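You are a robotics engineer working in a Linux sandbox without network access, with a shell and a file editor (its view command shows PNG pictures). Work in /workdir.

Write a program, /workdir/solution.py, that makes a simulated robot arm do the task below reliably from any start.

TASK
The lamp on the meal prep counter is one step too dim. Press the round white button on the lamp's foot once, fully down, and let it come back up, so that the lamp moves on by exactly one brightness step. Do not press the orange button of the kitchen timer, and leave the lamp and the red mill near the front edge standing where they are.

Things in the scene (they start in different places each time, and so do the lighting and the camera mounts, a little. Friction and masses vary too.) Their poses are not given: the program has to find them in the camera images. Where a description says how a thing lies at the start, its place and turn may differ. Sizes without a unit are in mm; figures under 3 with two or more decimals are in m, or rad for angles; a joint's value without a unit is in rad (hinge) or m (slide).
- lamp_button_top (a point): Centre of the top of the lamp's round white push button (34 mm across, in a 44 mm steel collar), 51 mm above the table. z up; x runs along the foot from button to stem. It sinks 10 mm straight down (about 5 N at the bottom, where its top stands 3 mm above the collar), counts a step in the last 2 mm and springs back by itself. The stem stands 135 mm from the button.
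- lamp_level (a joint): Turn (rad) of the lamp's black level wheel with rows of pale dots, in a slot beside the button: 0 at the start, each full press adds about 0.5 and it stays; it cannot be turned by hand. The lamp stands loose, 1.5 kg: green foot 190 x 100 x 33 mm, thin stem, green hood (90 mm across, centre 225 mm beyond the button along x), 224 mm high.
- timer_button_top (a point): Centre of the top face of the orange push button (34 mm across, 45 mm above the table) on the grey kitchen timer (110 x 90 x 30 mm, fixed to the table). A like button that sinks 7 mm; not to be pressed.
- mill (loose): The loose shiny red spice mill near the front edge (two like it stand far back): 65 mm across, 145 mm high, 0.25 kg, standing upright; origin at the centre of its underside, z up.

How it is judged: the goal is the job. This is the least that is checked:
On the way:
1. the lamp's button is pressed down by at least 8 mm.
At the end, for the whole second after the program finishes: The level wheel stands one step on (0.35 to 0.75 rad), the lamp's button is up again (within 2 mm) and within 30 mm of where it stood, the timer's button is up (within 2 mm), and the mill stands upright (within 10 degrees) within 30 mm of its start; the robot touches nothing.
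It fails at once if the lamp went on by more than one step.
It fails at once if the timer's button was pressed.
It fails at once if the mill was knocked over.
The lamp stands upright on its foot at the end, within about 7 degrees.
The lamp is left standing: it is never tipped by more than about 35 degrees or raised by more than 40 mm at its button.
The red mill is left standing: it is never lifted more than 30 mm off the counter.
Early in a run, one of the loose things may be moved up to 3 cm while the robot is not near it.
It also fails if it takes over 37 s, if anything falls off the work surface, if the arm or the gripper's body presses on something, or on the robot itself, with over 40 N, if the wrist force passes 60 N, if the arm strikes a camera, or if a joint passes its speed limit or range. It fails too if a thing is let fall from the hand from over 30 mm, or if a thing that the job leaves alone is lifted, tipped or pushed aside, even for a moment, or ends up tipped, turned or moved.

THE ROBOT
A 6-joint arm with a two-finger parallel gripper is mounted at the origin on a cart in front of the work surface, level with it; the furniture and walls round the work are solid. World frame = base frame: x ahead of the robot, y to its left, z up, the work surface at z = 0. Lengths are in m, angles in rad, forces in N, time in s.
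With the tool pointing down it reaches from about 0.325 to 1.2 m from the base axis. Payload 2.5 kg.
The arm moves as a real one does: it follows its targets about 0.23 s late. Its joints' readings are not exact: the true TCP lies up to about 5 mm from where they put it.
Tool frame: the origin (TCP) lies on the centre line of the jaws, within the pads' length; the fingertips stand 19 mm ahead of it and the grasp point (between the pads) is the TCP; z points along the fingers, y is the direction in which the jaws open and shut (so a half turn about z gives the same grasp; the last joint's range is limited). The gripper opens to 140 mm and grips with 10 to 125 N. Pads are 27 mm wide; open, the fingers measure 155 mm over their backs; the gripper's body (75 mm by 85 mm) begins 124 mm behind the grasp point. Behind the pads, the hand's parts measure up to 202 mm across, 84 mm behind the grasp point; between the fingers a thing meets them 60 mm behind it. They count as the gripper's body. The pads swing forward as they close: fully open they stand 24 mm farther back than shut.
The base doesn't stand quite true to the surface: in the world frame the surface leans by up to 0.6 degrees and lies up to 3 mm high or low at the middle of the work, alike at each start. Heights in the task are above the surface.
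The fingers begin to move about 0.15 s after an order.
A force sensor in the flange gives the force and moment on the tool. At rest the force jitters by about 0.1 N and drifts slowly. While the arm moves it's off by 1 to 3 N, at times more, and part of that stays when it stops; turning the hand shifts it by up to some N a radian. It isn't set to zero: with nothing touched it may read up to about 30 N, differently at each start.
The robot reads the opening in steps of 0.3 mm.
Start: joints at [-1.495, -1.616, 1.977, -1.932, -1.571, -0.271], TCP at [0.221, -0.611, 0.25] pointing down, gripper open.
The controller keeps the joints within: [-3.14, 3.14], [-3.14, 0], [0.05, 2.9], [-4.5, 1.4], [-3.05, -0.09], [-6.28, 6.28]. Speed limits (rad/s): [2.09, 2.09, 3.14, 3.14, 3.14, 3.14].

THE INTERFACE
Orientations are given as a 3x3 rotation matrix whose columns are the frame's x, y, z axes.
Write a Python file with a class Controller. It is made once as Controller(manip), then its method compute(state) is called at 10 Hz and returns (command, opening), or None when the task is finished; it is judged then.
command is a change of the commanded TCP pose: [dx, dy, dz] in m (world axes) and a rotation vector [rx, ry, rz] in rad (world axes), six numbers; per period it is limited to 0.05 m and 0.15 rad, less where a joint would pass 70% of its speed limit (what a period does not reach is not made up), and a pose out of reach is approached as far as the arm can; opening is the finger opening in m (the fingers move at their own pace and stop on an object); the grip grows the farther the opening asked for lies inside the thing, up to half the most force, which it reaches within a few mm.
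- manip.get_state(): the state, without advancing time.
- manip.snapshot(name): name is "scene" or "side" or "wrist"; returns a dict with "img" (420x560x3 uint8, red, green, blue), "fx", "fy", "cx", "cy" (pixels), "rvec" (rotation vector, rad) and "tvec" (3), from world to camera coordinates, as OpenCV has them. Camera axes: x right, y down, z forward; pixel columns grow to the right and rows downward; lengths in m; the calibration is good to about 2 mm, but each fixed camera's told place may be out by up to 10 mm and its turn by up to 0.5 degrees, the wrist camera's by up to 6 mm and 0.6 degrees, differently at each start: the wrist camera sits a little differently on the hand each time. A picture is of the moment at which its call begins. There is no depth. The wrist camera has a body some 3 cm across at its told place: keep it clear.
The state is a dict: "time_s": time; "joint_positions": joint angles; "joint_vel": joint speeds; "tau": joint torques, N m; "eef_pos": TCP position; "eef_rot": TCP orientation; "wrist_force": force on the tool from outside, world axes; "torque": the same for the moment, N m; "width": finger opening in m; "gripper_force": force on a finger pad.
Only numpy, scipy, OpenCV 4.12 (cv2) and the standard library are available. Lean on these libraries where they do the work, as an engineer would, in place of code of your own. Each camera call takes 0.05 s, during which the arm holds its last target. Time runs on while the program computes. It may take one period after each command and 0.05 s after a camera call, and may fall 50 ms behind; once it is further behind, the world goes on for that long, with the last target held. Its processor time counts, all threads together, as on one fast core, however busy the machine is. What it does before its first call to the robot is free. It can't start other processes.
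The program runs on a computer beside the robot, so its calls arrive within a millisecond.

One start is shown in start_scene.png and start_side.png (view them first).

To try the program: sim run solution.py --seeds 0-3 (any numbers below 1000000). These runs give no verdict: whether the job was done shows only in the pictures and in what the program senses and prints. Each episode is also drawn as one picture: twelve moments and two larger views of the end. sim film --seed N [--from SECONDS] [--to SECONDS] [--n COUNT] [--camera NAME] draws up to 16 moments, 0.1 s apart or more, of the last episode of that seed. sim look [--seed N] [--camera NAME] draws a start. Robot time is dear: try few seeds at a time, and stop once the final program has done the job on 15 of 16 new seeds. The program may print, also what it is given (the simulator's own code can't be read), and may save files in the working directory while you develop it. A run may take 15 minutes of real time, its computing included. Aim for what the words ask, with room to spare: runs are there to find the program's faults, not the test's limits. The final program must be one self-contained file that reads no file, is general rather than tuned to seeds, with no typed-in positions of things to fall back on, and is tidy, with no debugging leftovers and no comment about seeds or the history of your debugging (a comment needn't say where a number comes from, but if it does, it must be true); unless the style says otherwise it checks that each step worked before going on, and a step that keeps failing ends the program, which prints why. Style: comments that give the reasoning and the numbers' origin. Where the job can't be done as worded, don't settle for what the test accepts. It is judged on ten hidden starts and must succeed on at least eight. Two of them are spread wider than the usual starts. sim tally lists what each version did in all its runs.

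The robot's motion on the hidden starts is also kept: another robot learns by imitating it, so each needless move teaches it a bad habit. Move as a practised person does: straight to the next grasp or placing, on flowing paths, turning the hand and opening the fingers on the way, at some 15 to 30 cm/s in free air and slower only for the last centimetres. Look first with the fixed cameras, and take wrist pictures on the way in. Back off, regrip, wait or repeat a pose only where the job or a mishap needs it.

View /workdir/start_scene.png

View /workdir/start_side.png

```bash
cd /workdir; ls -la; sim --help; sim run --help; sim look --help; nproc
```

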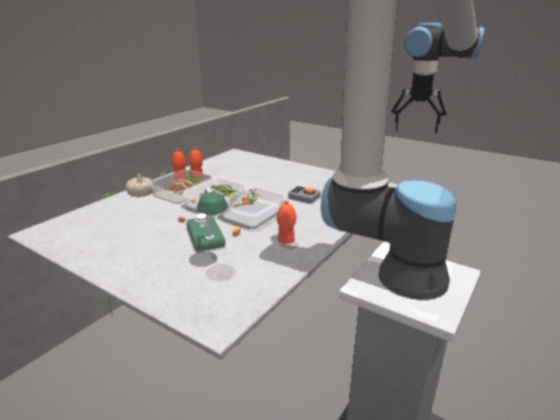

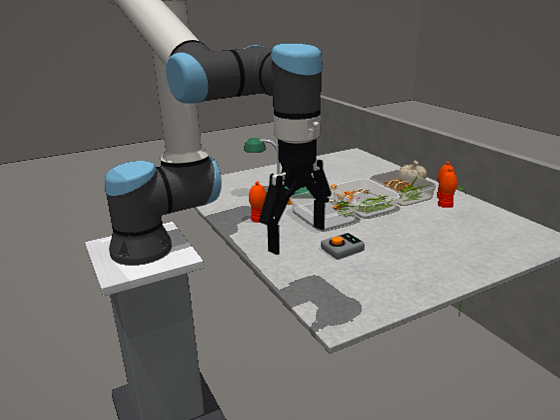

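```text
total 620
drwxr-xr-x  3 agent agent   4096 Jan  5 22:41 .
drwxr-xr-x 23 root  root    4096 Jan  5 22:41 ..
drwxr-xr-x  2 agent agent   4096 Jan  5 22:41 pics
-rw-r--r--  1 agent agent 327112 Jan  1  1970 start_scene.png
-rw-r--r--  1 agent agent 294143 Jan  1  1970 start_side.png
usage: sim [-h] {run,look,film,tally} ...

positional arguments:
  {run,look,film,tally}

options:
  -h, --help            show this help message and exit
usage: sim run [-h] [--seeds SEEDS] [--film] program

positional arguments:
  program

options:
  -h, --help     show this help message and exit
  --seeds SEEDS
  --film
usage: sim look [-h] [--seed SEED] [--camera CAMERA]

options:
  -h, --help       show this help message and exit
  --seed SEED
  --camera CAMERA
4
```

```bash
cd /workdir; for s in 0 1 2; do sim look --seed $s; done; sim look --seed 0 --camera wrist; ls -la pics; python3 -c "import cv2,scipy;print(cv2.__version__)"; python3 -c "import matplotlib"
```

```text
picture: /workdir/pics/look_1.png
picture: /workdir/pics/look_2.png
picture: /workdir/pics/look_3.png
picture: /workdir/pics/look_4.png
total 1240
drwxr-xr-x 2 agent agent   4096 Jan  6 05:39 .
drwxr-xr-x 3 agent agent   4096 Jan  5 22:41 ..
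-rw-r--r-- 1 agent agent 326108 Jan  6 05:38 look_1.png
-rw-r--r-- 1 agent agent 328920 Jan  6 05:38 look_2.png
-rw-r--r-- 1 agent agent 331574 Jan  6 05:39 look_3.png
-rw-r--r-- 1 agent agent 267363 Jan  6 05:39 look_4.png
4.12.0
Traceback (most recent call last):
  File "<string>", line 1, in <module>
    import matplotlib
ModuleNotFoundError: No module named 'matplotlib'
```

```bash
cd /workdir; python3 -c "
import cv2,numpy as np
I=[cv2.imread(f'pics/look_{i}.png') for i in (1,2,3,4)]
print([i.shape for i in I])
cv2.imwrite('m.png',np.vstack([np.hstack(I[:2]),np.hstack(I[2:])]))"
```

View /workdir/m.png

```text
[(420, 560, 3), (420, 560, 3), (420, 560, 3), (420, 560, 3)]
```

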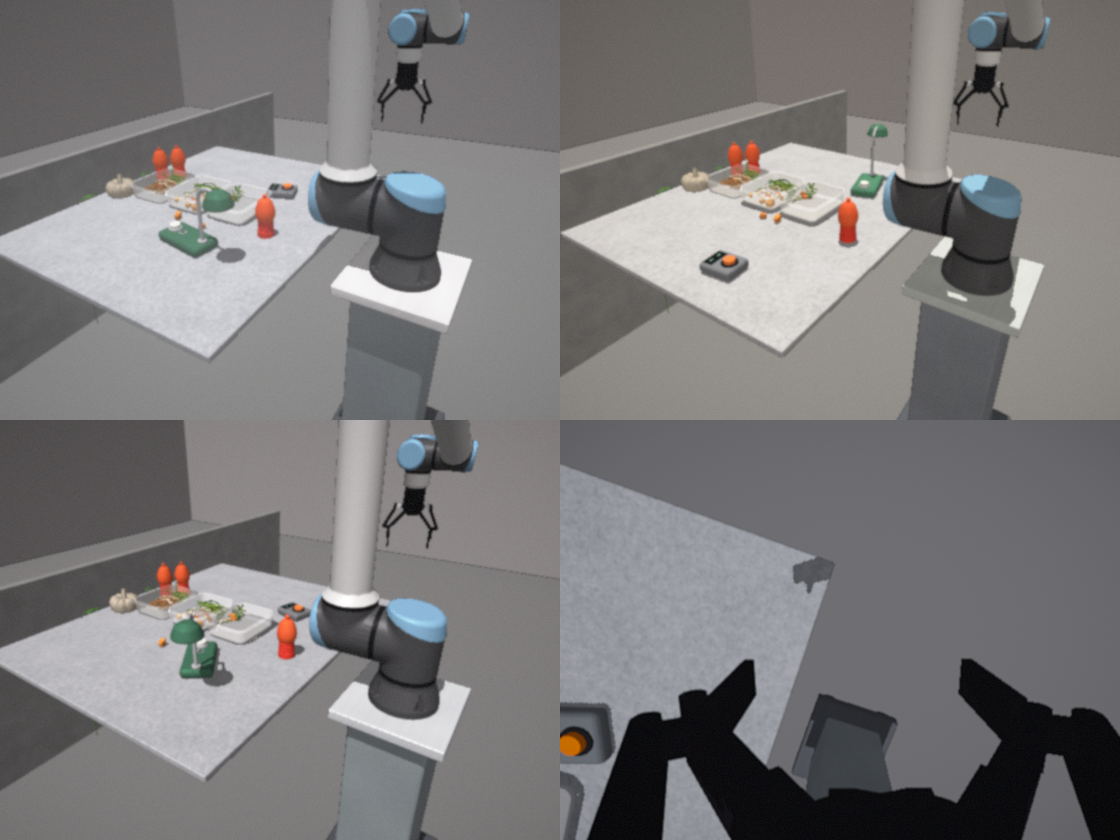

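```bash
cd /workdir; mkdir -p d; cat > grab.py <<'E'
import pickle,time,os,numpy as np
class Controller:
    def __init__(s,m): s.m=m
    def compute(s,st):
        d={n:s.m.snapshot(n) for n in('scene','side','wrist')}; d['st']=st
        k=len([f for f in os.listdir('/workdir/d') if f.startswith('s')])
        f='/workdir/d/s%d.pkl'%time.time_ns()
        pickle.dump(d,open(f,'wb')); print(f)
        return None
E
sim run grab.py --seeds 0-11; ls d pics
```

```text
seed 0: ran (1.45 s)
  peaks (forces smoothed over 0.04 s; joint_speed as a share of its limit): {'wrist_N': 0.03, 'joint_speed': 0.0}
  printed:
    /workdir/d/s1799214754886307537.pkl
seed 1: ran (1.45 s)
  peaks (forces smoothed over 0.04 s; joint_speed as a share of its limit): {'wrist_N': 0.03, 'joint_speed': 0.0}
  printed:
    /workdir/d/s1799214754941190924.pkl
seed 2: ran (1.45 s)
  peaks (forces smoothed over 0.04 s; joint_speed as a share of its limit): {'wrist_N': 0.03, 'joint_speed': 0.0}
  printed:
    /workdir/d/s1799214754881545797.pkl
seed 3: ran (1.45 s)
  peaks (forces smoothed over 0.04 s; joint_speed as a share of its limit): {'wrist_N': 0.03, 'joint_speed': 0.0}
  printed:
    /workdir/d/s1799214755928996435.pkl
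seed 4: ran (1.45 s)
  peaks (forces smoothed over 0.04 s; joint_speed as a share of its limit): {'wrist_N': 0.03, 'joint_speed': 0.0}
  printed:
    /workdir/d/s1799214760231711278.pkl
seed 5: ran (1.45 s)
  peaks (forces smoothed over 0.04 s; joint_speed as a share of its limit): {'wrist_N': 0.03, 'joint_speed': 0.0}
  printed:
    /workdir/d/s1799214760055584969.pkl
seed 6: ran (1.45 s)
  peaks (forces smoothed over 0.04 s; joint_speed as a share of its limit): {'wrist_N': 0.03, 'joint_speed': 0.0}
  printed:
    /workdir/d/s1799214760111822225.pkl
seed 7: ran (1.45 s)
  peaks (forces smoothed over 0.04 s; joint_speed as a share of its limit): {'wrist_N': 0.03, 'joint_speed': 0.0}
  printed:
    /workdir/d/s1799214761549099730.pkl
seed 8: ran (1.45 s)
  peaks (forces smoothed over 0.04 s; joint_speed as a share of its limit): {'wrist_N': 0.03, 'joint_speed': 0.0}
  printed:
    /workdir/d/s1799214765093594988.pkl
seed 9: ran (1.45 s)
  peaks (forces smoothed over 0.04 s; joint_speed as a share of its limit): {'wrist_N': 0.03, 'joint_speed': 0.0}
  printed:
    /workdir/d/s1799214764888419641.pkl
seed 10: ran (1.45 s)
  peaks (forces smoothed over 0.04 s; joint_speed as a share of its limit): {'wrist_N': 0.03, 'joint_speed': 0.0}
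  printed:
    /workdir/d/s1799214764479868965.pkl
seed 11: ran (1.45 s)
  peaks (forces smoothed over 0.04 s; joint_speed as a share of its limit): {'wrist_N': 0.03, 'joint_speed': 0.0}
  printed:
    /workdir/d/s1799214765793357247.pkl
12 run
d:
s1799214754881545797.pkl
s1799214754886307537.pkl
s1799214754941190924.pkl
s1799214755928996435.pkl
s1799214760055584969.pkl
s1799214760111822225.pkl
s1799214760231711278.pkl
s1799214761549099730.pkl
s1799214764479868965.pkl
s1799214764888419641.pkl
s1799214765093594988.pkl
s1799214765793357247.pkl

pics:
look_1.png
look_2.png
look_3.png
look_4.png
```

```bash
cd /workdir; i=0; for f in 4754886307537 4754941190924 4754881545797 4755928996435 4760231711278 4760055584969 4760111822225 4761549099730 4765093594988 4764888419641 4764479868965 4765793357247; do mv d/s179921$f.pkl d/start$i.pkl; i=$((i+1)); done
cat > v.py <<'E'
import pickle,cv2,numpy as np
np.set_printoptions(precision=4,suppress=True)
D=[pickle.load(open(f'd/start{i}.pkl','rb')) for i in range(12)]
for n in('scene','side'):
    cv2.imwrite(f'm_{n}.png',np.vstack([np.hstack([D[r*4+c][n]['img'][70:370,(0 if n=='scene' else 160):(400 if n=='scene' else 560),::-1] for c in range(4)]) for r in range(3)]))
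for d in D[:3]:
    st=d['st']
    for n in('scene','side','wrist'):
        c=d[n];R=cv2.Rodrigues(np.array(c['rvec']))[0];C=-R.T@c['tvec']
        print(n,c['fx'],c['fy'],c['cx'],c['cy'],C,R[2])
    E=np.array(st['eef_rot']);print(E.T@(C-st['eef_pos']));print(E.T@R.T)
print(st)
E
python3 v.py
```

View /workdir/m_scene.png

View /workdir/m_side.png

```text
scene 415.584169505638 415.584169505638 274.3989259477432 208.372686820042 [-0.2174  0.988   0.6726] [ 0.4781 -0.7573 -0.4449]
side 485.92009029819064 485.92009029819064 279.18775354825254 208.32761061820798 [-0.225  -1.4102  0.7436] [ 0.4148  0.8122 -0.4102]
wrist 305.0653219966445 305.0653219966445 282.4011930404367 211.7857019064069 [ 0.253  -0.6758  0.4546] [-0.0744  0.2034 -0.9763]
[ 0.0716 -0.0083 -0.2044]
[[-0.0003 -0.9763 -0.2166]
 [ 1.     -0.0005  0.0009]
 [-0.0009 -0.2166  0.9763]]
scene 415.584169505638 415.584169505638 274.3989259477432 208.372686820042 [-0.1995  1.0075  0.6714] [ 0.4996 -0.7427 -0.446 ]
side 485.92009029819064 485.92009029819064 279.18775354825254 208.32761061820798 [-0.2072 -1.4057  0.7672] [ 0.4074  0.8024 -0.4361]
wrist 305.0653219966445 305.0653219966445 282.4011930404367 211.7857019064069 [ 0.2531 -0.6758  0.4546] [-0.0744  0.2034 -0.9763]
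[ 0.0716 -0.0083 -0.2044]
[[-0.0003 -0.9763 -0.2166]
 [ 1.     -0.0005  0.0009]
 [-0.0009 -0.2166  0.9763]]
scene 415.584169505638 415.584169505638 274.3989259477432 208.372686820042 [-0.2233  0.9909  0.6772] [ 0.4898 -0.7465 -0.4503]
side 485.92009029819064 485.92009029819064 279.18775354825254 208.32761061820798 [-0.201  -1.4082  0.763 ] [ 0.4089  0.8184 -0.4038]
wrist 305.0653219966445 305.0653219966445 282.4011930404367 211.7857019064069 [ 0.2531 -0.6758  0.4546] [-0.0744  0.2034 -0.9763]
[ 0.0716 -0.0083 -0.2044]
[[-0.0003 -0.9763 -0.2166]
 [ 1.     -0.0005  0.0009]
 [-0.0009 -0.2166  0.9763]]
{'time_s': 0.0, 'joint_positions': array([-1.495 , -1.6163,  1.9774, -1.9319, -1.5708, -0.271 ]), 'joint_vel': array([-0.0011, -0.0014,  0.002 ,  0.0012,  0.0018, -0.0026]), 'tau': array([  0.1256, -39.5661, -44.7735,  -4.3111,  -0.0008,  -0.0224]), 'eef_pos': array([ 0.2209, -0.6113,  0.2502]), 'eef_rot': array([[ 0.3399, -0.9405, -0.    ],
       [-0.9405, -0.3399, -0.    ],
       [-0.    ,  0.    , -1.    ]]), 'wrist_force': array([ -0.3779,  -3.0516, -12.9405]), 'torque': array([ 0.0718, -0.1934,  0.0453]), 'gripper_force': 0.0, 'width': 0.139968}
```

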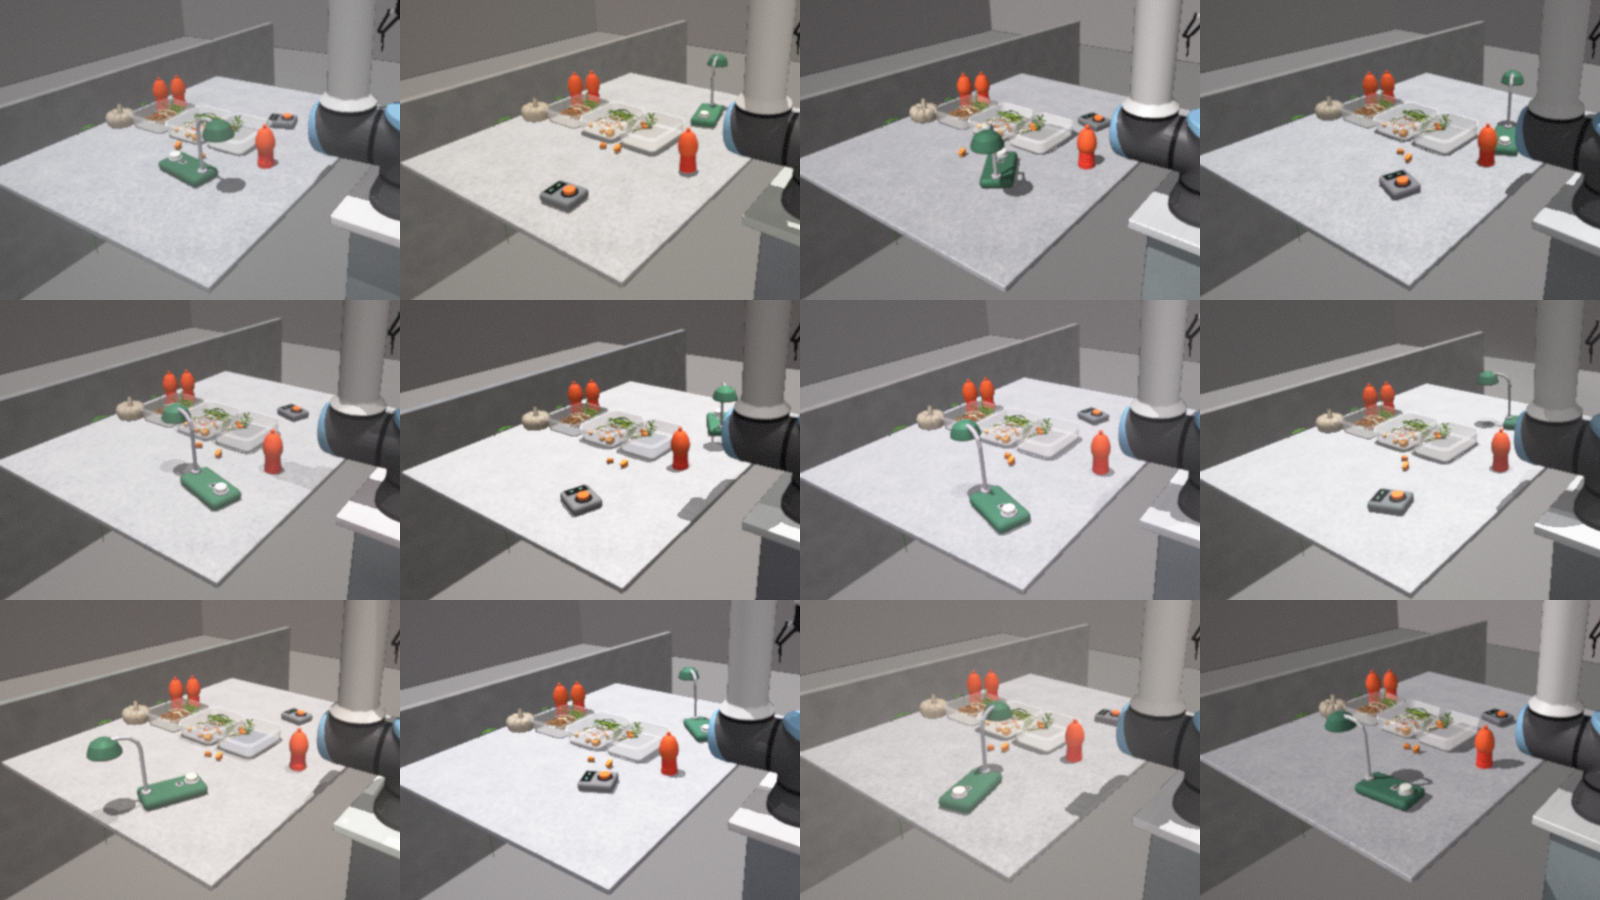

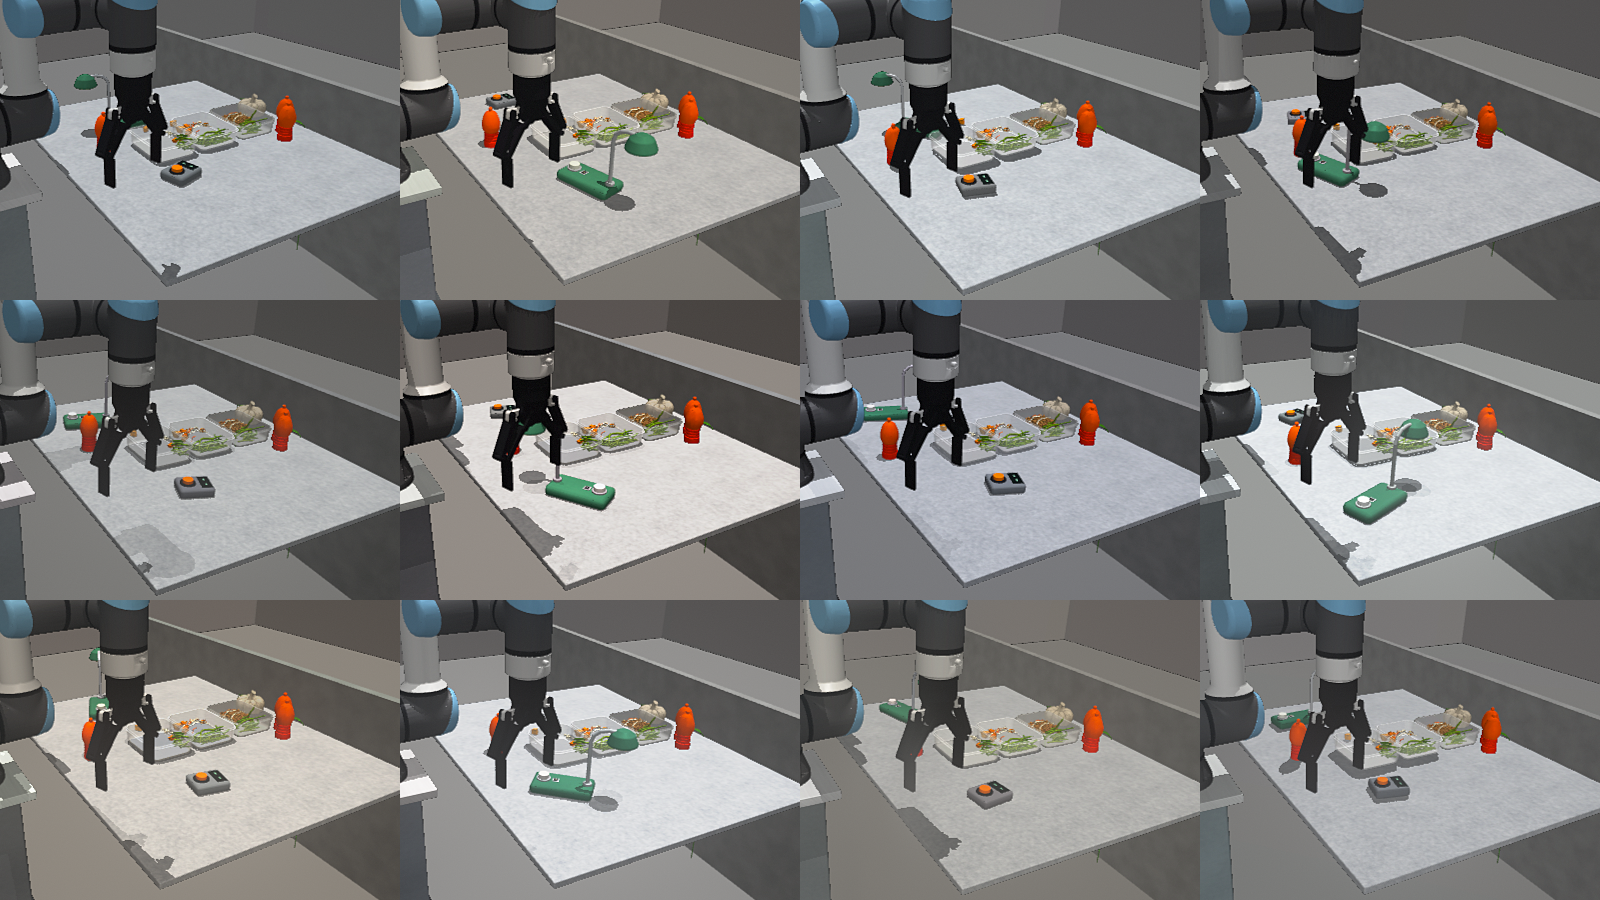

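```bash
cd /workdir; cat > v.py <<'E'
import pickle,cv2,numpy as np
D=[pickle.load(open(f'd/start{i}.pkl','rb')) for i in range(12)]
rows=[[],[]]
for i,n,x,y in[(9,'side',270,170),(7,'side',270,160),(8,'scene',70,170),(11,'scene',100,160)]:
    im=D[i][n]['img'][y:y+140,x:x+140]
    h=cv2.cvtColor(im,cv2.COLOR_RGB2HSV)
    m=cv2.inRange(h,(62,60,20),(92,255,255))
    print(np.percentile(h[m>0],[2,10,50,90,98],axis=0).T)
    rows[0].append(cv2.resize(im[...,::-1],None,fx=3,fy=3,interpolation=cv2.INTER_CUBIC))
    rows[1].append(cv2.resize(cv2.merge([m]*3),None,fx=3,fy=3,interpolation=0))
cv2.imwrite('m.png',np.vstack([np.hstack(r) for r in rows]))
E
python3 v.py
```

View /workdir/m.png

```text
[[ 75.   76.   77.   78.   78.8]
 [ 64.   69.  100.  116.  130. ]
 [ 81.   88.  130.  160.  165. ]]
[[ 75.    75.    76.    77.    79.  ]
 [ 62.    71.   103.   114.   126.16]
 [ 69.84  89.   147.   159.   164.  ]]
[[ 69.  70.  71.  72.  73.]
 [ 61.  67.  77.  84.  87.]
 [101. 112. 146. 155. 164.]]
[[ 74.    75.    76.    77.    78.  ]
 [ 64.04  81.    98.   103.   107.  ]
 [ 58.    68.    99.   116.8  121.  ]]
```

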